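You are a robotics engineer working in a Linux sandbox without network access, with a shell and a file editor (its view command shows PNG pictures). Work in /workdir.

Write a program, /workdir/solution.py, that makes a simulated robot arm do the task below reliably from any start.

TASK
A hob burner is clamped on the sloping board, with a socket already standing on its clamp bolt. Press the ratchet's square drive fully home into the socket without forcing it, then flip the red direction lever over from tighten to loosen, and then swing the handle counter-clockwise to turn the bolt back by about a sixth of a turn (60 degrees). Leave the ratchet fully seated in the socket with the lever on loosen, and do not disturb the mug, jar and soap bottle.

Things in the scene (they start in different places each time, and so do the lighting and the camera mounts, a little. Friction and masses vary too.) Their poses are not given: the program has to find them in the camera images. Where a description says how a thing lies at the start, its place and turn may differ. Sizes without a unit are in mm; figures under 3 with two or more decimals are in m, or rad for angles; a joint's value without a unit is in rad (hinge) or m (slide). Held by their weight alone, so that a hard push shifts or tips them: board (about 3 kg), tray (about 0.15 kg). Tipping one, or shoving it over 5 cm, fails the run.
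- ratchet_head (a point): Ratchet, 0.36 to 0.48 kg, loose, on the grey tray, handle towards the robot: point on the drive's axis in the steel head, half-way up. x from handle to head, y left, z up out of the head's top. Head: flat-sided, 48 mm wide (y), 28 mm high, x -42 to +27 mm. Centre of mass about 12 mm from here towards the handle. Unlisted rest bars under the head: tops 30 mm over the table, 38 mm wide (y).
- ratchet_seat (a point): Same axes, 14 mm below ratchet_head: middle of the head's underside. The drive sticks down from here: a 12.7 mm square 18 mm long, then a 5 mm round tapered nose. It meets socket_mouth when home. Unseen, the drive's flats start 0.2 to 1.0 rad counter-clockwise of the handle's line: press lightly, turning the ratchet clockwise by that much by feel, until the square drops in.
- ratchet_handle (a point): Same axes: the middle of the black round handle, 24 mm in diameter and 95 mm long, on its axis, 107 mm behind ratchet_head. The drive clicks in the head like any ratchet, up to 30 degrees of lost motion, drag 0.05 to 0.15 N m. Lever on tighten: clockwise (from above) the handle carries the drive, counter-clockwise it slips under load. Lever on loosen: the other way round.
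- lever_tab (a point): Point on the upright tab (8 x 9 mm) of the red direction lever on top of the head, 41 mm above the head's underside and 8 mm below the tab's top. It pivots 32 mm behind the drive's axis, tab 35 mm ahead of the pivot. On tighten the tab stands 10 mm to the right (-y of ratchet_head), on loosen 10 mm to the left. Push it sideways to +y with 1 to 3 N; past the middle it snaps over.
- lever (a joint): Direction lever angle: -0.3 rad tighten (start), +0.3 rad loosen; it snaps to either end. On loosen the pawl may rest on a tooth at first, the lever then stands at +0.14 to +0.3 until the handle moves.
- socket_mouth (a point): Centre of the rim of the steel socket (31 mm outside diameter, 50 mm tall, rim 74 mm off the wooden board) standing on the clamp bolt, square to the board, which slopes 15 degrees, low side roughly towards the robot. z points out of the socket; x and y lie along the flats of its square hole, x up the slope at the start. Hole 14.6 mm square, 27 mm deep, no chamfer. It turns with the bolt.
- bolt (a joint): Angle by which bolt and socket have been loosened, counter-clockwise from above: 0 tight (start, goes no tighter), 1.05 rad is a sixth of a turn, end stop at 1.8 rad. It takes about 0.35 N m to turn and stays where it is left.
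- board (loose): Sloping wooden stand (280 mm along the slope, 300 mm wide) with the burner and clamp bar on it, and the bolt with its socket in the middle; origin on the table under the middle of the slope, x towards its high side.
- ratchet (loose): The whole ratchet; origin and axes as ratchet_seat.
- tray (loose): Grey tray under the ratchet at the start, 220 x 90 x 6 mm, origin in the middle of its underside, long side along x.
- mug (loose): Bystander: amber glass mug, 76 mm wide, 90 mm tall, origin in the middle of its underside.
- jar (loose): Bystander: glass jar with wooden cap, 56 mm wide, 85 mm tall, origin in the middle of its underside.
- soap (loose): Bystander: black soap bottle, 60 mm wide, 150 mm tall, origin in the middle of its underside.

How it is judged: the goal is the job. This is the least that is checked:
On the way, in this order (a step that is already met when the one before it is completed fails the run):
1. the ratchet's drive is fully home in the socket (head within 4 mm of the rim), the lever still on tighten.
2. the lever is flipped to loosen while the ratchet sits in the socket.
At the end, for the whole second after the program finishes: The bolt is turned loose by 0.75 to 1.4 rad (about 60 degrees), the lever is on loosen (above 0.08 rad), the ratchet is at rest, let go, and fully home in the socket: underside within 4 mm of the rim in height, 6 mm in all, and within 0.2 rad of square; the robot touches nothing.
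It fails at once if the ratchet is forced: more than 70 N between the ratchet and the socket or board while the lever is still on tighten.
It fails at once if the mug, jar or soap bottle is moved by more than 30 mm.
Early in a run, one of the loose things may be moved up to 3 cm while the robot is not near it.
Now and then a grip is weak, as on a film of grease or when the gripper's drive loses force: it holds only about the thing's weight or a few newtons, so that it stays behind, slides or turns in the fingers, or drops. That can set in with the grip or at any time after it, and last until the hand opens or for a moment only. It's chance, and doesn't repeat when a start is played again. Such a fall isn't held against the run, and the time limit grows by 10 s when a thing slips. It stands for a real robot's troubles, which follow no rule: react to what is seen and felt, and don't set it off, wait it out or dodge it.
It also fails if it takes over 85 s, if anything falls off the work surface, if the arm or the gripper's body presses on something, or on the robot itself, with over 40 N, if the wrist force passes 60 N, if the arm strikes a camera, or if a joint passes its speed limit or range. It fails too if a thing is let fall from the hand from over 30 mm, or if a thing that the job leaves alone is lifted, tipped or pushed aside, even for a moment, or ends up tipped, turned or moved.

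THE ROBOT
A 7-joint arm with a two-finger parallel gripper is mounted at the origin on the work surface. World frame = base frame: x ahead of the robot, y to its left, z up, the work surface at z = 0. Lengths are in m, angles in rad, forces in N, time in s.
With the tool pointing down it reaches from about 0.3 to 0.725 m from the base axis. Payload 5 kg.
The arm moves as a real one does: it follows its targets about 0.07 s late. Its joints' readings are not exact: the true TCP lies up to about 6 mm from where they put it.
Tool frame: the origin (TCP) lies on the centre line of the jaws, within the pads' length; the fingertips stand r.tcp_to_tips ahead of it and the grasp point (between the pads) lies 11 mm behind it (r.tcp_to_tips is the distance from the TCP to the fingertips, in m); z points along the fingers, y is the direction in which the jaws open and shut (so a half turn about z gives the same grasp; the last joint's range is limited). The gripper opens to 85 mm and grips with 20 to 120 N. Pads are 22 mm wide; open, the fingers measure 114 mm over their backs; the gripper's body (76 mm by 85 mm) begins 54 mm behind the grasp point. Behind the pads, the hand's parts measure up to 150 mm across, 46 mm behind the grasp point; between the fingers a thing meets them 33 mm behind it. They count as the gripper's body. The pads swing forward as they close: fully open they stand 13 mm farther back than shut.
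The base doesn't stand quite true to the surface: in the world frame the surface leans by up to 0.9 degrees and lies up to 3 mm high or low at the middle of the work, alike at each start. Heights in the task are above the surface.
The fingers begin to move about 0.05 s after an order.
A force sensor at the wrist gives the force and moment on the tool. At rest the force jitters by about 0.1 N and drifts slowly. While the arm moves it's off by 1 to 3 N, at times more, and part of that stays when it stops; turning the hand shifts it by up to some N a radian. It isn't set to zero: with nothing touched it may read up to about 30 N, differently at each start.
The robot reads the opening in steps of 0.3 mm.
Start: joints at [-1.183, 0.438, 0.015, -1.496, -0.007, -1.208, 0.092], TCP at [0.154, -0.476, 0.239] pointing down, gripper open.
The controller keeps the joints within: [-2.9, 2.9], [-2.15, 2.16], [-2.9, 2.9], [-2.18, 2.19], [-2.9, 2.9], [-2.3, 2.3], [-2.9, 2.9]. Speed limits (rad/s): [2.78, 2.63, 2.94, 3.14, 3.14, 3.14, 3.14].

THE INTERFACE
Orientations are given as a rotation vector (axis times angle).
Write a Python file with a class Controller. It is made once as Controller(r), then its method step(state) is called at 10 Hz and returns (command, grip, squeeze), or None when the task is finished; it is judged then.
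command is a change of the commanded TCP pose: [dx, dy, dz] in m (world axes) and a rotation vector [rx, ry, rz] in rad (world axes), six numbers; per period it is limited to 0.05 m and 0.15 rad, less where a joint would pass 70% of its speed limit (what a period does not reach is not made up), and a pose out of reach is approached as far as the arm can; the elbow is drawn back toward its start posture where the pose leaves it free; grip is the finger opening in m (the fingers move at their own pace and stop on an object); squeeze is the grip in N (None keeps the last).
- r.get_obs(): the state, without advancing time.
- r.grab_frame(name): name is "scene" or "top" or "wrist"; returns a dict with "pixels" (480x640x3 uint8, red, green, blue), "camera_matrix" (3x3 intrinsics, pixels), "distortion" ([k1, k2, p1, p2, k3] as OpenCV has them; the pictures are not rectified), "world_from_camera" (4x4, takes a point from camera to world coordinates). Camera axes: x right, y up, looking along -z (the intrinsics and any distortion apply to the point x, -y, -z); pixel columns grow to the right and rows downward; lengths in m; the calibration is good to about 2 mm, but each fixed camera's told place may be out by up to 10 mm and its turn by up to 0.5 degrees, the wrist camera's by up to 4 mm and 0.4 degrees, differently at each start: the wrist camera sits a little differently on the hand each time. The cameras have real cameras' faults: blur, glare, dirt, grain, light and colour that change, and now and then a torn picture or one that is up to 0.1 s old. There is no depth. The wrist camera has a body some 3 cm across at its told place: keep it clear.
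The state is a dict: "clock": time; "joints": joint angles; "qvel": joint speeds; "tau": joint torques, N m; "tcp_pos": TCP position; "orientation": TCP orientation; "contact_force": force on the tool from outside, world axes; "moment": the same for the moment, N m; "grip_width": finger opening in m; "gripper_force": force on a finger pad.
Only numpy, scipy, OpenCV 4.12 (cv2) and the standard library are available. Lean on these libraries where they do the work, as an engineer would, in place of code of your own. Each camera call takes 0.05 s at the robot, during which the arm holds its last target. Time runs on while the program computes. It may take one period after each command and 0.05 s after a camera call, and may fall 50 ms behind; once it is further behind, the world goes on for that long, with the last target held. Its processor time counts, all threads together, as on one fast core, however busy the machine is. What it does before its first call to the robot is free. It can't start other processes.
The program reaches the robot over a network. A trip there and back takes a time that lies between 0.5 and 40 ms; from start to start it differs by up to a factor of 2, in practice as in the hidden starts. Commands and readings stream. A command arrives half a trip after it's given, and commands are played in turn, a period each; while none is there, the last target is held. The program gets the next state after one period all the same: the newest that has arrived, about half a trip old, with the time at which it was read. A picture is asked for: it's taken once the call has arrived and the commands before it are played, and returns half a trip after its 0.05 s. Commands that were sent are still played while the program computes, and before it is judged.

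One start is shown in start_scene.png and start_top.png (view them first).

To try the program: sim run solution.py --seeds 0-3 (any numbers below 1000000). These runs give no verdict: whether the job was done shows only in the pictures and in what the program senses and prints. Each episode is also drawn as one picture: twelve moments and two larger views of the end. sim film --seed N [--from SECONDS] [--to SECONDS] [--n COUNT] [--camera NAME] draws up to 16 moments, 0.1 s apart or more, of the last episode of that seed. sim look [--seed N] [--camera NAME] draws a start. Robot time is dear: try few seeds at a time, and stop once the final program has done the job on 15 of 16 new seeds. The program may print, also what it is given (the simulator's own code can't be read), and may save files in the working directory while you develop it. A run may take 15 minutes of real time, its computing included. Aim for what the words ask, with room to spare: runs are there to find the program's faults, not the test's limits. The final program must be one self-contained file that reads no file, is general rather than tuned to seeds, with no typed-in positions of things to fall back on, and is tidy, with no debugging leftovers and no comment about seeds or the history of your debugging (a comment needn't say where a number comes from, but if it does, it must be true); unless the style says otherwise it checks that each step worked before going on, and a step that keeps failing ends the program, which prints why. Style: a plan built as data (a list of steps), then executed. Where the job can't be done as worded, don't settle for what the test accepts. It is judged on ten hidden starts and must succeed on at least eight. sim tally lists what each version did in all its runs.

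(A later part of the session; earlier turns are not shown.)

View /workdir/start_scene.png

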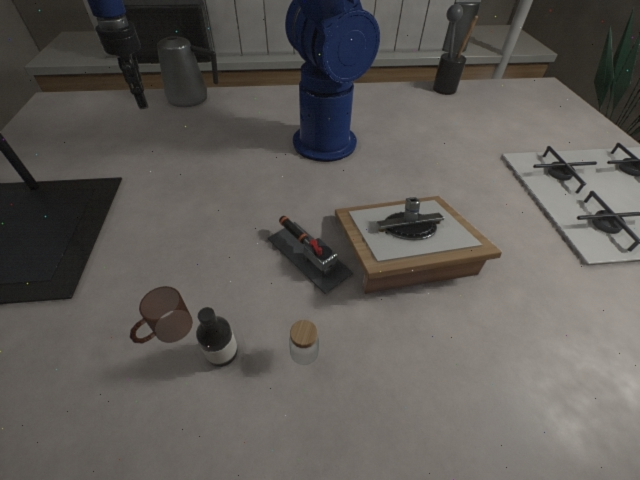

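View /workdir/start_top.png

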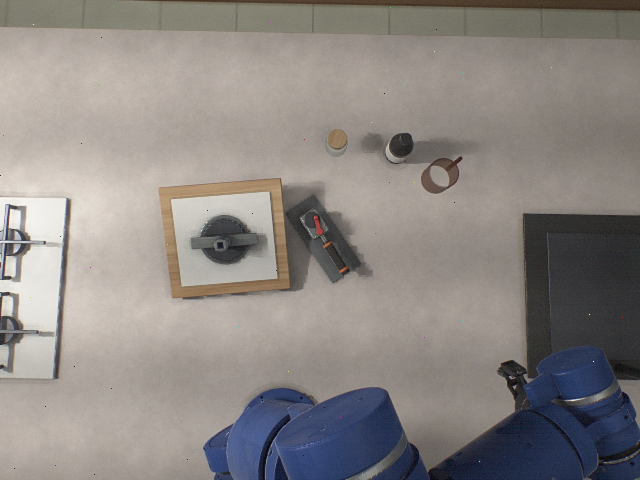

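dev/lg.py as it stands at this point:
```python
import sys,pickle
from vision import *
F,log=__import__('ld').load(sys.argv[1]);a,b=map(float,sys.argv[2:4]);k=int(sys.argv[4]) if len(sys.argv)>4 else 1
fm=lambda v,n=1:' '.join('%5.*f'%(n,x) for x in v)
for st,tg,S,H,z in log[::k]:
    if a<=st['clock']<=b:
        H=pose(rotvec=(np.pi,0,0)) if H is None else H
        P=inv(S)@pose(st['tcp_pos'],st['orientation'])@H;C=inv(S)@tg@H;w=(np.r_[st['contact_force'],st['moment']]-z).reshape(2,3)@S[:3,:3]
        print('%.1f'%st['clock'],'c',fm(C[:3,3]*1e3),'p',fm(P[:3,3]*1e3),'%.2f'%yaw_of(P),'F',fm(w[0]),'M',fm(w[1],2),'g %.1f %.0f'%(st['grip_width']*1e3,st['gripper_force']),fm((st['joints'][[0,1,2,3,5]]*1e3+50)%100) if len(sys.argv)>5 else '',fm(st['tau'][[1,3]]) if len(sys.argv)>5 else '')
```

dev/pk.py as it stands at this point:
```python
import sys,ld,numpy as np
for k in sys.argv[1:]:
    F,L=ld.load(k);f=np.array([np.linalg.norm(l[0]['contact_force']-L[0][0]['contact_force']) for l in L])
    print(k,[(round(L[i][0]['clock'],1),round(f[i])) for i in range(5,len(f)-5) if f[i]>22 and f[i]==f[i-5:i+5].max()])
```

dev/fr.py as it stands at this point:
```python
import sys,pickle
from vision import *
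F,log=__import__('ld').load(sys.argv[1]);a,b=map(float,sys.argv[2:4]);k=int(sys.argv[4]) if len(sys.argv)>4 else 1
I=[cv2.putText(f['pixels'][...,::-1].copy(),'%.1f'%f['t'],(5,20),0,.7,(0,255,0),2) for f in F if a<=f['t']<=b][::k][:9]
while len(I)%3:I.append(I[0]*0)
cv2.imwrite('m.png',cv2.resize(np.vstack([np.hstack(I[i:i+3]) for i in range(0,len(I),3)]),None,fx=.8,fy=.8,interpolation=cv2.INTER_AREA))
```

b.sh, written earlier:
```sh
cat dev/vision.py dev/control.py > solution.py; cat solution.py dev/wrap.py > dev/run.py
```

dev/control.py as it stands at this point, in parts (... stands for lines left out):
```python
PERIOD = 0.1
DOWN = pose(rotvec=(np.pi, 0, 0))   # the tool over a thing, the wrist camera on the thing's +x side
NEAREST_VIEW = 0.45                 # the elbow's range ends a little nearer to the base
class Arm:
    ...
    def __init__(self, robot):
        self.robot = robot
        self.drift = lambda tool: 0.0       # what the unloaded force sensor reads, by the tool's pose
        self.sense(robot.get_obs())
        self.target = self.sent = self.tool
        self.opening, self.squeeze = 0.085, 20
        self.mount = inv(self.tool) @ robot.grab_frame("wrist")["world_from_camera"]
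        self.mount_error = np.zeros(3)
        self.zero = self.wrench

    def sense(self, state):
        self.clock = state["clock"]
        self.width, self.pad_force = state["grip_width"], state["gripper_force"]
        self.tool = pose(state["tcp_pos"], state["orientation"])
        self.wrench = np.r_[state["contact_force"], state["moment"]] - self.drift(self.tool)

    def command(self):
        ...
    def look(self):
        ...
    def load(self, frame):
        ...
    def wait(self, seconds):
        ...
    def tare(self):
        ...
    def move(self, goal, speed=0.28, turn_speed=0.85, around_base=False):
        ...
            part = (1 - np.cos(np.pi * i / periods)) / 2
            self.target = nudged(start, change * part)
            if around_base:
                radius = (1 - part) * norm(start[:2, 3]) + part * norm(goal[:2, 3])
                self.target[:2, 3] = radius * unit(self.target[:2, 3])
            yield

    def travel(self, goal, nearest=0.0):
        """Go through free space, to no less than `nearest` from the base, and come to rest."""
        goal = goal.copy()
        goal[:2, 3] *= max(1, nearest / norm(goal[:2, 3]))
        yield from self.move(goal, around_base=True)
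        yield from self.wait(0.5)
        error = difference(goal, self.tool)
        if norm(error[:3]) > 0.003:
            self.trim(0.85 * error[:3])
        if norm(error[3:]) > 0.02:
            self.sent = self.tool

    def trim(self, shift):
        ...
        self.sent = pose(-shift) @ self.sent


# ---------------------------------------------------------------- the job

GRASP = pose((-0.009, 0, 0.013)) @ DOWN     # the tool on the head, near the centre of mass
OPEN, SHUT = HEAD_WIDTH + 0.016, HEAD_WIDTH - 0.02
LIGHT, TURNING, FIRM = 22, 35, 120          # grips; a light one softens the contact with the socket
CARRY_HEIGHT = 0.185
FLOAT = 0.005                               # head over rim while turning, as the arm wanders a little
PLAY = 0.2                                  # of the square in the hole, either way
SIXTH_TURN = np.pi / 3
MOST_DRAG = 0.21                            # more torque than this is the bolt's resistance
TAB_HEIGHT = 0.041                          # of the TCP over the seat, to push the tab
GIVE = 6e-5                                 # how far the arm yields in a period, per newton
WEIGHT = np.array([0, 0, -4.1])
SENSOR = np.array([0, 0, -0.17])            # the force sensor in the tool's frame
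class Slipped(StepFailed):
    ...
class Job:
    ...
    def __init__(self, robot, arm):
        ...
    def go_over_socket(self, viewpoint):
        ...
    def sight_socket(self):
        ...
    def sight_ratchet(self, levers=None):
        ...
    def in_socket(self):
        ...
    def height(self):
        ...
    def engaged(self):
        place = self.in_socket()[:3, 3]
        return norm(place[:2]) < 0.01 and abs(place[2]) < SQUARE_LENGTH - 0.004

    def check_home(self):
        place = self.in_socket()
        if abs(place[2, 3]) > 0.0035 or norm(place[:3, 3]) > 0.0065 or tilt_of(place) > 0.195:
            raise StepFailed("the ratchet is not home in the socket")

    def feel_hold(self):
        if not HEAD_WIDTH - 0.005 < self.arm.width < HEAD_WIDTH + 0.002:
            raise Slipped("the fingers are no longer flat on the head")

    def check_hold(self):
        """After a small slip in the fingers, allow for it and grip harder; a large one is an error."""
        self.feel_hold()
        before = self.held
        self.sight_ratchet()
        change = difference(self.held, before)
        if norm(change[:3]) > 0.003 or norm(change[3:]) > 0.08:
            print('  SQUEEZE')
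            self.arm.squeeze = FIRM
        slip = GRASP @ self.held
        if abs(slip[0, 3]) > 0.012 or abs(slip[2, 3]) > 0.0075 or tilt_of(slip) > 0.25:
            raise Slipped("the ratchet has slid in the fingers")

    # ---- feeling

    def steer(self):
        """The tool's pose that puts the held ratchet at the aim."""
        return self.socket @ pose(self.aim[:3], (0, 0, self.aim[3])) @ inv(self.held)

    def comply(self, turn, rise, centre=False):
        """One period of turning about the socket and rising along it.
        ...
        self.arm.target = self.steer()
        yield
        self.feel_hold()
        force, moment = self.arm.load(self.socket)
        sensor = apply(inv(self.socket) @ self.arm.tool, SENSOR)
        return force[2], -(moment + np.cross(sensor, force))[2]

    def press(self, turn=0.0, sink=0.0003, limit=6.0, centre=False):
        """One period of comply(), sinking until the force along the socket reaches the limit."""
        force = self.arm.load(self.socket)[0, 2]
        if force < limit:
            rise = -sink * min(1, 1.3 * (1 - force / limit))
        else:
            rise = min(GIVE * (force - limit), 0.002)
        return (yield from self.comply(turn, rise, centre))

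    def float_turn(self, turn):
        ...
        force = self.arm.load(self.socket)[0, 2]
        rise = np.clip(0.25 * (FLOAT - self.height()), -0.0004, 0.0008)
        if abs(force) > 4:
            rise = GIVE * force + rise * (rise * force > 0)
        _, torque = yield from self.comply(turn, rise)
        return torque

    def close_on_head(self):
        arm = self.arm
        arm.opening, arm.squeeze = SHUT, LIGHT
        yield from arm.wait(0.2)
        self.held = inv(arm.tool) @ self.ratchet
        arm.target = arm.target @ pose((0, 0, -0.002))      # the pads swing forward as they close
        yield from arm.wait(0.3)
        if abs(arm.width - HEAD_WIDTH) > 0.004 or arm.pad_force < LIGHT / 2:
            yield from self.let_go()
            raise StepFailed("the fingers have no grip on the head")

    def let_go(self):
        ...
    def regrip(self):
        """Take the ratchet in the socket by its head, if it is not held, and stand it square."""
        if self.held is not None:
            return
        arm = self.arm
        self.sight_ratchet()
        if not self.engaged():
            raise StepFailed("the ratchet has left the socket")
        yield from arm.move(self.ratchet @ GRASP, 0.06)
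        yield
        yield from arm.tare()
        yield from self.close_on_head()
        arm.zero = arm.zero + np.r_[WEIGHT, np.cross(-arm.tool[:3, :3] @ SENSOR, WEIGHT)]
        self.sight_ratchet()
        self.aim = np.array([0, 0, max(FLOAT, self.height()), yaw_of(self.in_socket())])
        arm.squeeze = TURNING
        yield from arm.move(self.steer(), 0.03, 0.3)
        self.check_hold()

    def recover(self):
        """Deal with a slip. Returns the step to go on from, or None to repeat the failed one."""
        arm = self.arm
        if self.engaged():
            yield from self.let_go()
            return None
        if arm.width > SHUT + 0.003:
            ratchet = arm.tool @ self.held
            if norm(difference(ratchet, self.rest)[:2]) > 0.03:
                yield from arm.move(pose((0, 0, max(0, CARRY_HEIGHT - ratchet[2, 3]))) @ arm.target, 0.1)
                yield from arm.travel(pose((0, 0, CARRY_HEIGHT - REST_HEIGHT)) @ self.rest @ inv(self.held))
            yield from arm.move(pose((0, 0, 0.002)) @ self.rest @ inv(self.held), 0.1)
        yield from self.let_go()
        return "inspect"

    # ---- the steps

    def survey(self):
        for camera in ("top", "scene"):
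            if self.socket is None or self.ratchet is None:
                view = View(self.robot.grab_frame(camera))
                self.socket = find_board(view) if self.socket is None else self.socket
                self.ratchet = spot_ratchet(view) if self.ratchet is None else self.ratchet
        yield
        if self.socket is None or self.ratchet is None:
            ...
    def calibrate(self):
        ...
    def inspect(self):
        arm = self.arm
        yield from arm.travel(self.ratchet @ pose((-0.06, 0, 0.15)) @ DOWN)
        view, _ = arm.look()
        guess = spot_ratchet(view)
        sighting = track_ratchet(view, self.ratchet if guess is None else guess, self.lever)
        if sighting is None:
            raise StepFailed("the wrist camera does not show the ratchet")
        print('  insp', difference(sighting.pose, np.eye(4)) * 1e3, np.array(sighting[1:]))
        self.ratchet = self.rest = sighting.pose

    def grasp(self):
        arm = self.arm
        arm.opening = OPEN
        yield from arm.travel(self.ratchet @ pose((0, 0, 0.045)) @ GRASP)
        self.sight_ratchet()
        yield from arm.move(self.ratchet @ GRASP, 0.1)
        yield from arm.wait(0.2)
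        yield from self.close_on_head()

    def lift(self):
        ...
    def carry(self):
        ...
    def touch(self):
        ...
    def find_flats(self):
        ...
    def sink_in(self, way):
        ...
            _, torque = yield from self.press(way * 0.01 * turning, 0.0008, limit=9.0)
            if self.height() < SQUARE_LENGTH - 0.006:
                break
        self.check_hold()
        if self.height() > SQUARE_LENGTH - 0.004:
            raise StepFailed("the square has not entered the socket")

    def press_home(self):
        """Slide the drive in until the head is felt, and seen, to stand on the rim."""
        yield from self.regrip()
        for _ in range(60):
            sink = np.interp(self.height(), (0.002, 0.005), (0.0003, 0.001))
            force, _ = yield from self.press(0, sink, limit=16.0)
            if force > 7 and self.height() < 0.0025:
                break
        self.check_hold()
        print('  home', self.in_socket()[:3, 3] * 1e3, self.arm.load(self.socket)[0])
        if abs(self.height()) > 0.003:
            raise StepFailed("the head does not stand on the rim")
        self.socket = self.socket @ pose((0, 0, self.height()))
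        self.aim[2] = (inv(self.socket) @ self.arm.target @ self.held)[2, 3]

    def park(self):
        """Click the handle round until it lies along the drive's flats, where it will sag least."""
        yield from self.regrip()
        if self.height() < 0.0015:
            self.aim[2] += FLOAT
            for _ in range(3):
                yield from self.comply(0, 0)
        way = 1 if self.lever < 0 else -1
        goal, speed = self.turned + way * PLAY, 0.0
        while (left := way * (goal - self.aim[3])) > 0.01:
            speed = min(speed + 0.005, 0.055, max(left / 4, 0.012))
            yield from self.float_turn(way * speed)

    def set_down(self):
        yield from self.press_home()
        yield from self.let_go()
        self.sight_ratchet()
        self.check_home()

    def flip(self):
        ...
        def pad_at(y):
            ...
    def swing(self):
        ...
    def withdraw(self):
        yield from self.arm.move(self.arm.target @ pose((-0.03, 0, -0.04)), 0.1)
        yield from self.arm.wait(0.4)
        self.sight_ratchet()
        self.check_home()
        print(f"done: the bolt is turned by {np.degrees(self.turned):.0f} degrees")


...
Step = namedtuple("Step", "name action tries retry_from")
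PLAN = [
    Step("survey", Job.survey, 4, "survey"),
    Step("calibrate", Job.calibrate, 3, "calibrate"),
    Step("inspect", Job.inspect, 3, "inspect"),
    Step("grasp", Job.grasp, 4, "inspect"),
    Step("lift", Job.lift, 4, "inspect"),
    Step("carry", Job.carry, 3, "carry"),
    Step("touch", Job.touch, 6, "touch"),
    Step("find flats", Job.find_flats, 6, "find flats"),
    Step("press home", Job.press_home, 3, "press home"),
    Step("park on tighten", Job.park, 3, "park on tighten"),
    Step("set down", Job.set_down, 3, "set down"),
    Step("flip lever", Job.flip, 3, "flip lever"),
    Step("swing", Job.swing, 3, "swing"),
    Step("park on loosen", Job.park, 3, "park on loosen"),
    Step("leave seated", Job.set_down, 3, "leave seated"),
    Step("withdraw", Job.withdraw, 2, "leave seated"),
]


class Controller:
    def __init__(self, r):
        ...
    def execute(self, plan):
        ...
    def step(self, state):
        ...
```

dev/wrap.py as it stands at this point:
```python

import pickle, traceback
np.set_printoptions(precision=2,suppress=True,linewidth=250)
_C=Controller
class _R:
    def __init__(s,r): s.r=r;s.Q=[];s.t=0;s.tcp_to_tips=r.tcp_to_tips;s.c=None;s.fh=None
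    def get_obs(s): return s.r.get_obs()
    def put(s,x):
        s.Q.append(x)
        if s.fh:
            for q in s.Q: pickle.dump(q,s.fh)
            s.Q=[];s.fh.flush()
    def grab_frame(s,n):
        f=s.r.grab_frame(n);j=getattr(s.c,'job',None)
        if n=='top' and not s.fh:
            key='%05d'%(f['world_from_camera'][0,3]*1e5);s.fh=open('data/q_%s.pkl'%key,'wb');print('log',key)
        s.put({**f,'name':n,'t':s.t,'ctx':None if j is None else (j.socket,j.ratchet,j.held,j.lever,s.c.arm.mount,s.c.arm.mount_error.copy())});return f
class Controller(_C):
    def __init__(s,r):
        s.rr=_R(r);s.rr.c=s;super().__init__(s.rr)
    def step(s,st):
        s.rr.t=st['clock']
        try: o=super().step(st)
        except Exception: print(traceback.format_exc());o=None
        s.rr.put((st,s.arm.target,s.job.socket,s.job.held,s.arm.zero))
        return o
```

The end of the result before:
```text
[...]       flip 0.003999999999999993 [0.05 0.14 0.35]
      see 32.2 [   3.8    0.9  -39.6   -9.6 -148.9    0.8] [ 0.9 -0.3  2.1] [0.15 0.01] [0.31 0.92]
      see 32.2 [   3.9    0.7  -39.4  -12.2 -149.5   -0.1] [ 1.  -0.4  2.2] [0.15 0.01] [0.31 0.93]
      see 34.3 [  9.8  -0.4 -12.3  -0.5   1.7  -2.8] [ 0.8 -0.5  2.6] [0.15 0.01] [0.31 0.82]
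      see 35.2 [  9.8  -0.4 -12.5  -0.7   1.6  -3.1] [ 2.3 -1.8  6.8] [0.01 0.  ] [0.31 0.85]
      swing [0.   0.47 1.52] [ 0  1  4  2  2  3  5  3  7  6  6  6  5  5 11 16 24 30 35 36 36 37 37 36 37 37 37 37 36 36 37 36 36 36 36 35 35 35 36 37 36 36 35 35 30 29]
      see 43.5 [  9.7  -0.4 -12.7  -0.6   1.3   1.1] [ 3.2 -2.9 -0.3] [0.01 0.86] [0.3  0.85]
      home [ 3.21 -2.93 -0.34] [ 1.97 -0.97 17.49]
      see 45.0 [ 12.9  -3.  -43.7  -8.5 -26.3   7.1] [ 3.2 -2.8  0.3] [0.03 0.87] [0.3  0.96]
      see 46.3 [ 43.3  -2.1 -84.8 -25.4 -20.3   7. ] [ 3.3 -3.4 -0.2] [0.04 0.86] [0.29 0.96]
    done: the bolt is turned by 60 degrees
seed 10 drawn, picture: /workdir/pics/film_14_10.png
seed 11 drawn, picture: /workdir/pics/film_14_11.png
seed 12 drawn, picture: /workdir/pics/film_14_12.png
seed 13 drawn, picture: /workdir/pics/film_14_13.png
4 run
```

```bash
cd /workdir; python3 dev/lg.py 40491 12.9 14.3 1;echo;  python3 dev/lg.py 40491 44.6 46.2 1;echo;  python3 dev/lg.py 40491 46.3 60 4;echo; python3 dev/lg.py 40202 23.4 27.3 1; python3 dev/pk.py 40491 37259 38514 40202; python3 dev/fr.py 40491 45 60
```

View /workdir/m.png

```text
13.0 c -49.4 -484.8 -87.0 p -50.2 -485.5 -87.3 -0.11 F   0.4  -0.4   0.0 M -0.16 -0.05  0.15 g 64.0 0  
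13.1 c -49.4 -484.8 -87.0 p -50.3 -485.5 -87.6 -0.10 F   0.0  -0.3   0.1 M -0.17 -0.05  0.14 g 64.0 0  
13.2 c -49.4 -484.8 -87.0 p -50.5 -485.4 -87.9 -0.10 F  -0.0  -0.0  -0.2 M -0.17 -0.04  0.15 g 60.3 0  
13.3 c -42.2 -485.1 -98.8 p -44.0 -485.4 -101.9 -0.11 F   2.7   3.2  14.6 M  0.35  0.18  0.03 g 47.7 23  
13.4 c -42.2 -485.1 -98.8 p -43.9 -485.6 -102.0 -0.11 F   2.4   5.4  28.2 M  0.81  0.82 -0.10 g 47.7 24  
13.5 c -42.2 -485.1 -98.8 p -43.6 -485.8 -101.8 -0.11 F  -0.1   0.3  -1.3 M -0.16 -0.05  0.16 g 47.7 23  
13.6 c -41.9 -485.1 -98.0 p -43.7 -485.6 -101.7 -0.11 F  -0.3  -0.9  -2.2 M -0.30 -0.04  0.19 g 47.7 23  
13.7 c -41.4 -485.1 -95.7 p -43.3 -485.6 -100.9 -0.11 F  -1.0   0.3  -1.9 M -0.15  0.02  0.14 g 47.7 22  
13.8 c -40.6 -485.1 -92.5 p -41.7 -486.2 -99.1 -0.11 F  -1.2  -0.3  -2.3 M -0.15  0.03  0.14 g 47.7 22  
13.9 c -39.8 -485.1 -89.4 p -41.2 -486.2 -95.9 -0.11 F  -0.2  -0.1  -2.8 M -0.28 -0.08  0.18 g 47.4 22  
14.0 c -39.2 -485.1 -87.1 p -40.9 -485.9 -92.1 -0.11 F  -1.0  -0.5  -1.8 M -0.30 -0.06  0.19 g 47.4 22  
14.1 c -39.0 -485.1 -86.2 p -40.6 -485.7 -88.7 -0.11 F  -0.2  -1.0  -1.5 M -0.31 -0.06  0.18 g 47.4 22  
14.2 c -42.7 -486.1 -102.2 p -43.6 -486.6 -102.8 -0.10 F  -0.4  -1.3  -1.7 M -0.28 -0.05  0.18 g 47.1 22  

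44.7 c -10.2  -1.1  13.1 p -11.9  -3.2  11.5 -0.00 F   1.7   9.9   4.8 M -0.33  0.33 -0.19 g 60.3 0  
44.8 c   1.1  -0.7   4.5 p   0.6  -1.3   1.5 -0.00 F   2.2   6.0   8.6 M -0.92  0.20 -0.26 g 47.7 26  
44.9 c   1.1  -0.7   4.5 p   0.8  -0.8   1.7 -0.00 F   0.5   9.5   3.4 M -0.40  0.64 -0.20 g 47.7 25  
45.0 c   1.1  -0.7   4.5 p   0.7  -0.8   1.9 -0.00 F   1.4  10.4   2.7 M -0.22  0.38 -0.17 g 47.7 23  
45.1 c   2.6  -2.4   4.6 p   2.8  -2.4   2.4 -0.01 F   2.3   9.9   6.8 M -0.37  0.21 -0.18 g 47.7 23  
45.2 c   2.3  -2.1   4.6 p   2.2  -2.7   2.7 -0.01 F   3.2  11.3   7.6 M -0.07 -0.07 -0.14 g 47.7 23  
45.4 c   1.9  -1.7   4.7 p   1.5  -3.8   3.0 -0.01 F   1.8  20.2  10.1 M  1.77  0.12  0.20 g 47.7 24  
45.5 c   1.4  -1.3   4.7 p   1.1  -4.1   2.9 -0.01 F   3.6  14.1   8.8 M  0.56 -0.07  0.00 g 47.7 23  
45.5 c   0.9  -0.8   4.8 p   0.3  -3.7   2.6 -0.01 F   3.5   9.5   8.3 M -0.40 -0.09 -0.17 g 47.7 22  
45.6 c   0.4  -0.4   4.9 p  -0.1  -3.6   2.7 -0.01 F   2.9   9.9   8.0 M -0.47  0.04 -0.19 g 47.7 22  
45.8 c   0.1  -0.1   5.0 p  -0.0  -3.3   2.9 -0.01 F   1.4   8.6   7.1 M -0.45  0.09 -0.17 g 47.7 22  
45.9 c  -0.0   0.0   5.0 p   0.5  -2.7   3.6 -0.01 F   2.0   9.4   7.1 M -0.46  0.09 -0.17 g 47.7 21  
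46.0 c  -0.0   0.0   5.8 p   0.8  -2.6  -0.3 -0.01 F   1.9   8.3   7.7 M -0.72  0.10 -0.18 g 47.7 22  
46.1 c   0.0   0.0   6.6 p  -4.7  -3.6  -0.1 -0.00 F   4.2  11.4   5.8 M  0.25 -0.33 -0.12 g 47.7 22  

46.6 c   0.0  -0.4   7.3 p   0.5  -1.5   7.0 0.06 F   1.9  14.4   9.3 M  0.57  0.13 -0.16 g 47.4 22  
47.0 c   0.1  -0.4   7.2 p  -0.5   0.4   6.6 0.22 F   4.1   8.9   7.6 M -0.70 -0.33 -0.15 g 47.4 23  
47.4 c   0.1  -0.4   7.9 p  -0.4   0.0   6.7 0.38 F   4.5   7.4   9.1 M -0.97 -0.53 -0.13 g 47.4 24  
47.8 c   0.2  -0.4   8.5 p  -0.0  -0.0   7.5 0.54 F   4.2   7.4  12.1 M -1.02 -0.54 -0.26 g 47.4 25  
48.2 c   0.4  -0.4   8.2 p  -0.1  -0.0   8.5 0.70 F   4.6   7.1   8.6 M -0.98 -0.55 -0.28 g 47.9 22  
48.6 c   0.7  -0.5   8.9 p   0.2  -0.3   8.5 0.86 F   5.9   6.6   8.7 M -1.05 -0.81 -0.23 g 47.9 22  
49.0 c   1.3  -0.6   9.6 p   0.3  -0.8   8.4 1.02 F   8.1   7.9   9.2 M -0.95 -1.18 -0.19 g 48.2 22  
49.4 c   1.8  -0.6  11.3 p   1.0  -1.2   9.7 1.18 F   7.6   7.8  22.1 M -0.82 -1.03 -0.15 g 44.0 119  
49.8 c   2.7  -0.6   9.4 p  -0.1  -1.4  10.5 1.34 F   9.4  12.1   6.1 M  0.15 -1.53 -0.12 g 44.0 123  
50.2 c   3.0  -0.6  11.3 p   0.5  -1.6  10.5 1.47 F   6.1  13.2   3.1 M  0.23 -1.01 -0.09 g 44.0 122  
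50.6 c   3.6  -0.7   8.7 p   0.7  -1.1  11.1 1.53 F   0.4  10.6  -5.9 M -0.20  0.20 -0.04 g 43.7 123  
51.0 c   2.9  -0.7  12.0 p   1.4  -1.8  10.4 1.54 F   1.4   8.5  10.5 M -0.45  0.27  0.09 g 43.7 125  
51.4 c   2.3  -0.7  11.6 p   2.8  -1.1   9.9 1.44 F  -3.8   6.4  22.8 M -1.06  1.55  0.21 g 43.7 126  
51.8 c   2.3  -0.7  10.0 p   2.7  -0.5  10.4 1.27 F  -0.5   9.7   7.0 M -0.56  0.43  0.25 g 43.7 124  
52.2 c   2.0  -0.7  10.4 p   2.2  -0.0  10.6 1.05 F  -1.9  10.6   5.3 M -0.18  0.89  0.25 g 43.7 124  
52.6 c   1.3  -0.7  11.2 p   1.8   0.2  10.2 0.91 F  -1.9  11.6   6.1 M -0.01  0.85  0.23 g 43.7 124  
53.0 c   1.1  -0.5  10.0 p   1.3  -0.3   9.9 0.86 F  -3.0  13.7  20.4 M  0.58  1.26  0.24 g 43.7 126  
53.4 c   0.5  -0.1  10.7 p   1.5  -0.3   9.8 0.85 F  -3.8  13.9  23.6 M  0.62  1.46  0.26 g 43.7 126  
53.8 c  -0.3   0.6  11.4 p   1.5  -0.4   9.7 0.84 F  -4.7  14.9  24.0 M  0.78  1.68  0.26 g 43.7 126  
54.2 c  -1.1   1.4  11.2 p   1.8  -0.6   9.8 0.84 F  -2.1  16.1  15.6 M  1.07  1.10  0.22 g 43.7 125  
54.6 c  -1.2   1.9  10.2 p   1.8  -0.7   9.6 0.84 F   1.0  11.8  22.4 M  0.14  0.42  0.22 g 43.7 126  
55.0 c  -1.2   1.9  11.7 p   1.8  -0.5   9.5 0.84 F   1.1   8.3  30.0 M -0.63  0.48  0.21 g 43.7 127  
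55.4 c  -1.0   1.8  11.2 p   1.6   0.1  10.0 0.84 F   7.8   5.5   7.0 M -1.27 -1.33  0.15 g 43.7 125  
55.8 c  -0.5   1.3  11.6 p   0.9   0.6   9.7 0.84 F   3.0   5.8  30.4 M -1.15 -0.03  0.14 g 43.7 128  
56.2 c  -0.0   1.0  10.4 p   0.7   0.6  10.0 0.85 F  11.0   5.6  12.9 M -1.33 -1.85  0.13 g 43.7 126  
56.6 c   0.5   1.0  11.4 p   0.8   0.3   9.6 0.85 F   5.2   7.3  29.5 M -0.88 -0.49  0.14 g 43.7 128  
57.0 c   1.2   0.9  10.2 p   0.8   0.4   9.9 0.85 F   7.5   8.5  11.4 M -0.71 -1.21  0.13 g 43.7 125  
57.4 c   1.3   0.9  10.9 p   0.9   0.4   9.7 0.85 F   2.8   7.0  26.9 M -0.91  0.03  0.14 g 43.7 127  
57.8 c   1.6   0.9  11.9 p   0.7   0.2   9.7 0.85 F   6.8   9.0  24.1 M -0.55 -0.90  0.12 g 43.7 127  
58.2 c   2.6   0.9  11.0 p   0.6   0.1   9.8 0.85 F   8.3   9.6  14.7 M -0.39 -1.36  0.12 g 43.7 125  
58.6 c   3.1   0.9  11.3 p   0.7   0.1   9.6 0.85 F   5.3   9.9  25.4 M -0.31 -0.53  0.14 g 43.7 127  
59.0 c  10.7   7.5  10.4 p   7.6   6.6   6.7 0.78 F   6.6  11.2  16.8 M -0.10 -0.89  0.12 g 43.7 126  
60.0 c  17.5   7.7  36.7 p   8.2   6.3  17.9 0.78 F  -0.0  14.0   3.5 M  0.39  0.39  0.16 g 43.7 124  

23.4 c  -0.2   0.1   2.1 p   0.4   0.2   1.6 -0.15 F   2.8  13.8   2.8 M  0.20  0.24 -0.36 g 47.7 24  
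23.5 c  -0.2   0.1   1.8 p   0.2   0.2   1.3 -0.15 F   2.7  13.9   3.6 M  0.20  0.24 -0.36 g 47.7 24  
23.6 c  -0.2   0.1   1.5 p   0.1   0.2   1.0 -0.15 F   1.8  14.2   7.3 M  0.30  0.28 -0.35 g 47.7 24  
23.7 c  -0.2   0.1   5.7 p   0.1   0.1  -0.0 -0.15 F   0.5  14.3  15.2 M  0.49  0.51 -0.33 g 47.7 25  
23.9 c  -0.2   0.2   5.7 p   0.2   0.0  -0.1 -0.15 F  -0.3  16.5  19.5 M  0.97  0.54 -0.31 g 47.7 25  
24.0 c  -0.2   0.3   5.7 p   0.4  -0.1   0.2 -0.15 F   1.4  17.7   6.6 M  1.13  0.38 -0.33 g 47.7 24  
24.1 c  -0.2   0.6   6.5 p   0.5  -0.2   0.2 -0.15 F   1.4  19.2   5.5 M  1.43  0.41 -0.33 g 47.7 24  
24.2 c  -0.2   0.8   7.3 p   0.5  -0.3   0.2 -0.15 F   2.4  18.8   4.7 M  1.38  0.16 -0.34 g 47.7 24  
24.3 c  -0.2   0.8   8.1 p   0.1  -0.0   0.6 -0.15 F   3.5  14.8   2.3 M  0.36  0.00 -0.37 g 47.7 24  
24.4 c  -0.1   0.8   8.7 p   0.0   0.5   2.4 -0.13 F   5.4  12.9   2.3 M  0.00 -0.26 -0.38 g 47.7 24  
24.5 c  -0.1   0.8   8.7 p   0.3   0.8   5.2 -0.12 F   2.7  11.2   3.1 M -0.35  0.09 -0.39 g 47.7 24  
24.6 c  -0.1   0.8   8.3 p   0.3   0.7   7.0 -0.09 F   3.3  10.9   2.8 M -0.41  0.10 -0.40 g 47.7 24  
24.7 c  -0.1   0.8   7.9 p   0.3   0.6   7.4 -0.07 F   4.3  10.6   3.4 M -0.52 -0.14 -0.42 g 47.7 24  
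24.8 c  -0.0   0.8   7.5 p   0.1   0.5   7.0 -0.04 F   7.0  10.7   5.7 M -0.43 -0.75 -0.44 g 47.7 24  
24.9 c   0.3   0.8   7.7 p  -0.1   0.5   6.7 0.00 F   9.6  10.7   7.2 M -0.32 -1.27 -0.49 g 47.7 24  
25.0 c   0.6   0.8   7.3 p  -0.1   0.5   6.5 0.04 F  10.3  12.2   7.0 M -0.30 -1.31 -0.54 g 47.7 24  
25.1 c   0.8   0.8   6.9 p  -0.1   0.5   6.6 0.08 F   9.0  11.6   5.2 M -0.53 -1.12 -0.49 g 47.7 24  
25.2 c   1.0   0.8   7.2 p  -0.0   0.5   6.3 0.11 F   8.1  11.3   7.8 M -0.30 -0.95 -0.46 g 47.7 24  
25.3 c   1.3   0.8   7.0 p  -0.1   0.4   6.0 0.13 F   9.0  12.6   5.9 M -0.16 -1.14 -0.43 g 47.7 24  
25.4 c   1.4   0.8   6.8 p  -0.0   0.4   5.9 0.15 F   7.5  11.9   5.6 M -0.23 -0.88 -0.44 g 47.7 24  
25.5 c   1.6   0.8   6.6 p  -0.0   0.4   5.8 0.16 F   8.1  11.6   6.5 M -0.19 -0.85 -0.43 g 47.7 24  
25.6 c   1.6   0.8   6.4 p   0.2   0.5   5.6 0.17 F   4.2  11.0   5.7 M -0.31 -0.23 -0.42 g 47.7 24  
25.7 c   1.6   0.8   5.4 p   0.4   0.5   5.4 0.19 F   2.9  10.4   6.2 M -0.39  0.14 -0.42 g 47.7 24  
25.8 c   1.6   0.8   4.4 p   0.5   0.5   5.3 0.19 F   0.6  10.2   5.9 M -0.55  0.67 -0.41 g 47.7 24  
25.9 c   1.4   0.7   3.4 p   0.8   0.6   5.2 0.20 F  -3.2   8.6   5.9 M -0.88  1.47 -0.42 g 47.7 24  
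26.0 c   1.2   0.7   2.4 p   1.4   0.8   5.2 0.20 F  -3.5  10.5   2.5 M -0.51  1.55 -0.39 g 47.7 24  
26.1 c   1.0   0.7   1.4 p   1.9   1.0   5.0 0.20 F  -4.1  11.1   3.1 M -0.40  1.64 -0.40 g 47.7 24  
26.2 c   0.8   0.7   0.6 p   2.3   1.1   4.3 0.20 F  -3.5  10.6   5.6 M -0.47  1.48 -0.40 g 47.7 24  
26.3 c   0.7   0.5   0.0 p   2.2   1.3   3.1 0.20 F  -1.6   6.5   5.5 M -1.27  1.14 -0.44 g 47.7 24  
26.4 c   0.6   0.3  -0.3 p   2.3   1.6   2.1 0.20 F  -0.5   7.1   6.0 M -1.28  0.86 -0.43 g 47.7 24  
26.5 c   0.6   0.3  -0.6 p   2.3   1.5   1.5 0.20 F  -0.3  11.0   5.2 M -0.34  0.87 -0.39 g 47.7 24  
26.6 c   0.6   0.3  -0.9 p   2.2   1.4   0.9 0.20 F   1.5  14.1   4.9 M  0.19  0.48 -0.36 g 47.7 24  
26.7 c   0.7   0.4  -1.2 p   1.8   1.2  -0.4 0.20 F   6.3  16.7   4.9 M  0.91 -0.55 -0.34 g 47.7 24  
26.8 c  -9.2  -1.4  11.4 p  -8.5  -0.9  11.4 0.20 F   7.6  19.7  43.9 M  1.75 -0.90 -0.36 g 47.7 28  
26.9 c  -9.2  -1.4  11.4 p  -8.9  -0.9  11.2 0.20 F   5.8  13.3   8.2 M  0.01 -0.09 -0.34 g 49.9 0  
27.0 c  -9.2  -1.4  11.4 p  -9.6  -1.2  10.5 0.20 F   3.8  12.7   7.7 M -0.00  0.04 -0.34 g 53.9 0  
27.1 c  -9.2  -1.4  11.4 p -10.3  -1.7   9.9 0.20 F   3.6  12.8   7.8 M -0.02  0.06 -0.34 g 58.7 0  
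27.2 c  -9.2  -1.4  12.7 p -10.4  -1.8   9.7 0.20 F   3.8  12.7   7.6 M -0.02  0.07 -0.34 g 63.2 0  
40491 [(13.4, 29), (33.8, 25), (50.9, 38), (55.1, 23), (55.9, 23), (56.7, 23), (64.9, 23)]
37259 [(27.1, 23), (30.5, 31)]
38514 [(13.9, 25), (29.0, 38)]
40202 [(13.4, 29), (26.8, 37)]
```

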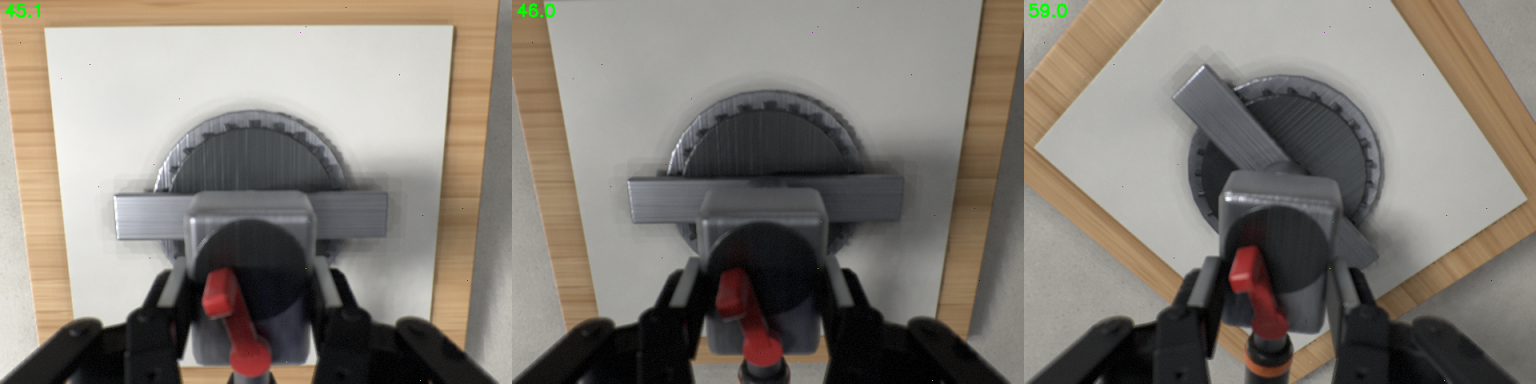

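```bash
cd /workdir; python3 - <<'E'
s=open('dev/control.py').read()
def rep(a,b,new):
    global s
    i=s.index(a);j=s.index(b,i);s=s[:i]+new+s[j:]
def sub(a,b):
    global s
    assert a in s,a
    s=s.replace(a,b)
sub('''self.width, self.pad_force = state["grip_width"], state["gripper_force"]''','''self.width = state["grip_width"]''')
sub(" or arm.pad_force < LIGHT / 2","")
sub("22, 35, 120 ","22, 35, 60  ")
sub("self.target = self.sent = self.tool\n        self.opening","self.start = self.target = self.sent = self.tool\n        self.opening")
sub('''    def travel(self''','''    def lower(self, goal, speed):
        """Move to a goal unless something is in the way. Returns whether the way was clear."""
        before = self.wrench[:3]
        for _ in self.move(goal, speed):
            if norm(self.wrench[:3] - before) > 18:
                self.target = self.tool @ pose((0, 0, -0.004))
                yield
                return False
            yield
        return True

    def travel(self''')
rep("    def check_hold","    # ---- feeling",'''    def check_hold(self):
        """In the air, allow for a small slip and grip harder. Any other slip is an error."""
        self.feel_hold()
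        before = self.held
        self.sight_ratchet()
        change = difference(self.held, before)
        moved = norm(change[:3]) > 0.003 or norm(change[3:]) > 0.08
        slip = GRASP @ self.held
        if (moved and self.engaged()
                or abs(slip[0, 3]) > 0.012 or abs(slip[2, 3]) > 0.007 or tilt_of(slip) > 0.25):
            raise Slipped("the ratchet has slid in the fingers")
        if moved:
            print('  SQUEEZE')
            self.arm.squeeze = FIRM

''')
sub("norm(place[:2]) < 0.01 and","norm(place[:2]) < 0.02 and")
sub("sink=0.0003, limit=6.0","sink=0.0003, limit=5.5")
sub('''        yield from arm.move(self.ratchet @ GRASP, 0.06)
        yield
''','''        yield from self.straddle(0.06)
''')
sub('''        yield from arm.move(self.ratchet @ GRASP, 0.1)
        yield from arm.wait(0.2)
''','''        yield from self.straddle(0.08)
''')
sub('''    def close_on_head''','''    def straddle(self, speed):
        """Lower the open fingers on either side of the head."""
        arm = self.arm
        above = arm.target
        if not (yield from arm.lower(self.ratchet @ GRASP, speed)):
            yield from arm.move(above, speed)
            raise StepFailed("the fingers have met something beside the head")
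        yield from arm.wait(0.2)

    def close_on_head''')
rep("        if arm.width > SHUT + 0.003:","    # ---- the steps",'''        ratchet = arm.tool @ self.held
        raised = pose((0, 0, max(0, CARRY_HEIGHT - ratchet[2, 3]))) @ arm.target
        if arm.width > SHUT + 0.003:        # still between the fingers: put it back on its rests
            if norm(difference(ratchet, self.rest)[:2]) > 0.03:
                yield from arm.move(raised, 0.1)
                yield from arm.travel(pose((0, 0, CARRY_HEIGHT - REST_HEIGHT)) @ self.rest @ inv(self.held))
                yield from arm.move(pose((0, 0, 0.04)) @ self.rest @ inv(self.held), 0.15)
            yield from arm.lower(pose((0, 0, 0.002)) @ self.rest @ inv(self.held), 0.04)
            yield from self.let_go()
            self.ratchet = self.rest
        else:                               # dropped: clear the fixed cameras' view and seek it
            self.held, self.ratchet, arm.opening = None, None, OPEN
            yield from arm.move(raised)
            yield from arm.travel(arm.start)
            return "survey"
        return "inspect"

''')
sub('''        if sighting is None:
            raise StepFailed("the wrist camera does not show the ratchet")''','''        if sighting is None or tilt_of(sighting.pose) > 0.4:
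            raise StepFailed("the wrist camera does not show the ratchet lying upright")''')
rep("    def press_home","    def park(",'''    def sink_to_rim(self, gap):
        """Slide the drive in until the head is felt on the rim or is within `gap` of it."""
        yield from self.regrip()
        for _ in range(60):
            sink = np.interp(self.height(), (0.002, 0.006, 0.008), (0.0003, 0.0005, 0.001))
            force, _ = yield from self.press(0, sink, limit=16.0)
            if force > 7 and self.height() < 0.0025 or self.height() < gap:
                return
        self.check_hold()
        raise StepFailed("the head does not reach the rim")

    def press_home(self):
        """Press the head on the rim, which also tells the rim's height exactly."""
        yield from self.sink_to_rim(-0.003)
        self.check_hold()
        print('  home', self.in_socket()[:3, 3] * 1e3, self.arm.load(self.socket)[0])
        self.check_home()
        self.aim[2] -= self.height()
        self.socket = self.socket @ pose((0, 0, self.height()))

''')
sub('''        yield from self.press_home()
        yield from self.let_go()''','''        yield from self.sink_to_rim(0.0009)
        yield from self.let_go()''')
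sub('''            yield from self.float_turn(way * speed)
''','''            yield from self.float_turn(way * speed)
        self.check_hold()
        self.centre_on_drive()
''')
sub('''    def straddle''','''    def centre_on_drive(self):
        """Take the socket's axis to be where the drive, which is in it, now is."""
        shift = self.in_socket()[:2, 3]
        self.aim[:2] -= shift
        self.socket = self.socket @ pose(np.r_[shift, 0])

    def straddle''')
sub("norm(place[:3, 3]) > 0.0065","norm(place[:3, 3]) > 0.0055")
sub('Job.set_down, 3, "set down"','Job.set_down, 3, "park on tighten"')
sub('Job.set_down, 3, "leave seated"','Job.set_down, 3, "park on loosen"')
sub('''        self.sight_ratchet()
        self.check_home()
        print(f"done''','''        self.sight_ratchet()
        self.check_home()
        if self.lever < 0.1:
            raise StepFailed("the lever is not on loosen")
        print(f"done''')
sub("pose((-0.03, 0, -0.04)), 0.1)","pose((0, 0, -0.03)), 0.1)")
open('dev/control.py','w').write(s)
s=open('dev/wrap.py').read()
sub("s.arm.zero))","s.arm.zero+s.arm.drift(s.arm.tool)))")
open('dev/wrap.py','w').write(s)
E
sh dev/b.sh; for r in 10 14-16 22 29 39; do sim run dev/run.py --seeds $r; done > o.txt; cat > dev/sum.py <<'E'
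import sys,re
for blk in re.split(r'(?m)^(?=seed \d+:)',open(sys.argv[1]).read()):
    L=blk.split('\n');see=[l for l in L if ' see ' in l]
    for l in L:
        if l and not re.search(r' see | sock |printed|drawn|run$| insp | flip 0| touch \[',l):print(l[:200].replace("(forces smoothed over 0.04 s; joint_speed as a share of its limit)",""))
    if see:print(see[-1]);print('      min share',min(float(l.strip(' ]').split()[-1]) for l in see))
E
python3 dev/sum.py o.txt
```

```text
seed 10: ran (29.91 s)
  peaks : {'wrist_N': 28.66, 'joint_speed': 0.4}
    log 40491
      cal [-2.15 -3.15] [562.91  94.53 133.79]
      drop [ 0.55 -2.09 14.57] 16.60412691196273 -1.0760000000000007 [ 2.68 -1.29  1.22]
    27.0 s, find flats: the ratchet has slid in the fingers
    Traceback (most recent call last):
    ValueError: not enough values to unpack (expected 2, got 0)
    
    During handling of the above exception, another exception occurred:
    
    Traceback (most recent call last):
      File "/workdir/dev/run.py", line 1008, in step
        try: o=super().step(st)
               ~~~~~~~~~~~~^^^^
      File "/workdir/dev/run.py", line 983, in step
        for _ in self.execution:
                 ^^^^^^^^^^^^^^
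      File "/workdir/dev/run.py", line 970, in execute
        yield from step.action(self.job)
      File "/workdir/dev/run.py", line 807, in find_flats
        force, torque = yield from self.press(way * (0.026 if force > 2 else 0.014), centre=True)
                        ^^^^^^^^^^^^^^^^^^^^^^^^^^^^^^^^^^^^^^^^^^^^^^^^^^^^^^^^^^^^^^^^^^^^^^^^^
      File "/workdir/dev/run.py", line 613, in press
        return (yield from self.comply(turn, rise, centre))
                ^^^^^^^^^^^^^^^^^^^^^^^^^^^^^^^^^^^^^^^^^^
      File "/workdir/dev/run.py", line 599, in comply
        self.arm.target = self.steer()
                          ~~~~~~~~~~^^
      File "/workdir/dev/run.py", line 582, in steer
        return self.socket @ pose(self.aim[:3], (0, 0, self.aim[3])) @ inv(self.held)
                                                                       ~~~^^^^^^^^^^^
    numpy.linalg.LinAlgError: 0-dimensional array given. Array must be at least two-dimensional
      see 27.0 [  9.9  -1.1 -12.3  -4.5  -3.4  -0. ] [ 0.1 -4.1 13.7] [ 0.06 -1.1 ] [-0.29  0.71]
      min share 0.71
seed 14: ran (51.69 s, 0.17 s of it while the program computed)
  peaks : {'wrist_N': 28.33, 'joint_speed': 0.38}
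    log 39828
      cal [-1.03  0.53] [686.06  70.66 135.31]
      drop [-0.81 -0.28 16.35] 18.381519082502262 -0.7640000000000006 [ 7.27 -1.03  1.  ]
      home [ 0.57 -0.05  1.25] [-3.17  1.3  14.73]
      swing [0.   0.47 1.53] [ 0  2  4  4  3  2  6  6  5  6  9  7  5  4  9 18 26 32 35 36 35 35 36 35 35 36 35 36 35 35 35 35 35 36 35 33 35 35 35 36 35 35 34 28 26 32 28]
    done: the bolt is turned by 61 degrees
      see 50.3 [  9.5  -0.9 -77.5 -20.4 -52.3  51.5] [ 0.4  0.3 -0.5] [0.06 0.91] [0.3  0.98]
      min share 0.75
seed 15: ran (67.58 s, 0.2 s of it while the program computed)
  peaks : {'wrist_N': 39.87, 'joint_speed': 0.4}
    log 37739
      cal [7.06 7.11] [556.29 145.68 137.81]
    7.7 s, calibrate: two views of the socket disagree
      cal [ 0.56 -4.13] [556.4  145.49 138.  ]
    22.4 s, lift: the ratchet has slid in the fingers
      drop [-0.56 -0.55 17.02] 18.882842143937566 -0.8240000000000006 [4.78 0.4  0.19]
      home [0.59 0.22 1.15] [-0.54  0.61 14.71]
      swing [0.01 0.48 1.53] [ 0  1  2  1  2  2  0  3  4  7  5  5  6  7 10 17 24 30 35 36 37 36 36 37 36 36 36 35 36 34 34 34 34 34 34 35 36 35 35 35 37 36 36 36 35 29]
    done: the bolt is turned by 60 degrees
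      see 66.2 [ 10.5  -1.1 -75.7 -17.1 -35.2  39.3] [ 0.5  1.  -0.1] [0.05 0.9 ] [0.3  0.99]
      min share 0.73
seed 16: ran (52.55 s, 0.16 s of it while the program computed)
  peaks : {'wrist_N': 32.6, 'joint_speed': 0.44}
    log 37572
      cal [-1.87 -0.66] [497.02 257.97 140.79]
      drop [-0.4  -0.68 16.72] 18.53382887153224 -0.7010000000000005 [1.52 0.42 0.42]
      home [-0.49  0.11  0.61] [-2.97 -0.43 16.11]
      swing [0.01 0.47 1.53] [-1  0  0  2  0  1 -1  3  4  6  4  6  5  6 10 17 24 31 36 36 36 35 36 35 35 35 34 35 34 34 34 34 33 34 33 33 35 34 36 34 35 36 36 36 27 28 35]
    done: the bolt is turned by 61 degrees
      see 51.2 [  9.7  -0.4 -74.9 -13.2 -36.3  28.4] [0.3 1.2 0.3] [0.04 0.88] [0.3  0.99]
      min share 0.76
seed 22: ran (50.61 s)
  peaks : {'wrist_N': 38.67, 'joint_speed': 0.38}
    log 36938
      cal [-0.98  0.29] [676.56 181.03 134.86]
      drop [ 0.06 -0.13 16.19] 17.925254331815427 -0.2970000000000002 [ 1.55 -0.4   0.89]
      home [2.17 0.08 0.88] [-2.76  1.08 17.73]
      swing [0.02 0.48 1.54] [ 0  1  2  0  0  4  3  4  3  1  3  3  2  3  8 14 22 29 34 33 33 32 33 33 33 33 33 33 33 34 34 34 34 33 34 33 35 35 36 34 34 27 26 23 23 25 24]
    done: the bolt is turned by 61 degrees
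      see 49.2 [  9.3  -0.  -77.7   4.6 -60.7  58.5] [-1.2 -0.3 -0.9] [0.07 0.91] [0.32 0.92]
      min share 0.73
seed 29: ran (53.35 s, 1.14 s of it while the program computed)
  peaks : {'wrist_N': 34.81, 'joint_speed': 0.44}
    log 40533
      cal [-2.1   0.26] [429.43 212.64 140.78]
      drop [-0.44 -0.51 15.88] 17.549292741499436 -0.7830000000000006 [3.52 1.94 0.6 ]
      home [ 0.14 -0.29  1.4 ] [-1.86  0.83  8.04]
      swing [0.01 0.52 1.57] [ 0  1  2  2  1  1  3  4  3  4  4  3  4  4  9 15 22 28 28 35 35 35 35 35 35 35 36 36 36 35 35 34 35 36 35 35 35 35 35 37 35 35 35 36 35 35 36]
    done: the bolt is turned by 60 degrees
      see 52.0 [  9.6  -2.4 -76.9 -15.7 -43.3  45.9] [ 1.4  1.4 -0.9] [0.05 0.9 ] [0.31 0.93]
      min share 0.68
seed 39: ran (58.13 s, 0.1 s of it while the program computed)
  peaks : {'wrist_N': 28.18, 'joint_speed': 0.38}
    log 38362
      cal [-13.4   -2.76] [659.26  31.02 134.49]
    7.7 s, calibrate: two views of the socket disagree
      cal [1.56 1.31] [659.05  31.13 134.08]
      drop [-0.16  0.03 16.85] 18.528560122838492 -0.2630000000000002 [ 3.14 -1.46  0.2 ]
      home [2.95 0.17 0.64] [-0.82  0.    7.58]
      swing [0.03 0.5  1.54] [ 2  2  2  2  2  6  6  6  4  4  2  4  3  5 12 19 24 30 35 34 33 34 35 35 35 34 34 35 35 35 34 35 35 34 34 35 37 36 35 35 34 34 31 26 25 24]
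    done: the bolt is turned by 60 degrees
      see 56.8 [ 12.2   0.  -74.5 -11.8 -68.8  64.7] [-0.8 -0.4  0.3] [0.07 0.91] [0.3  0.95]
      min share 0.75
```

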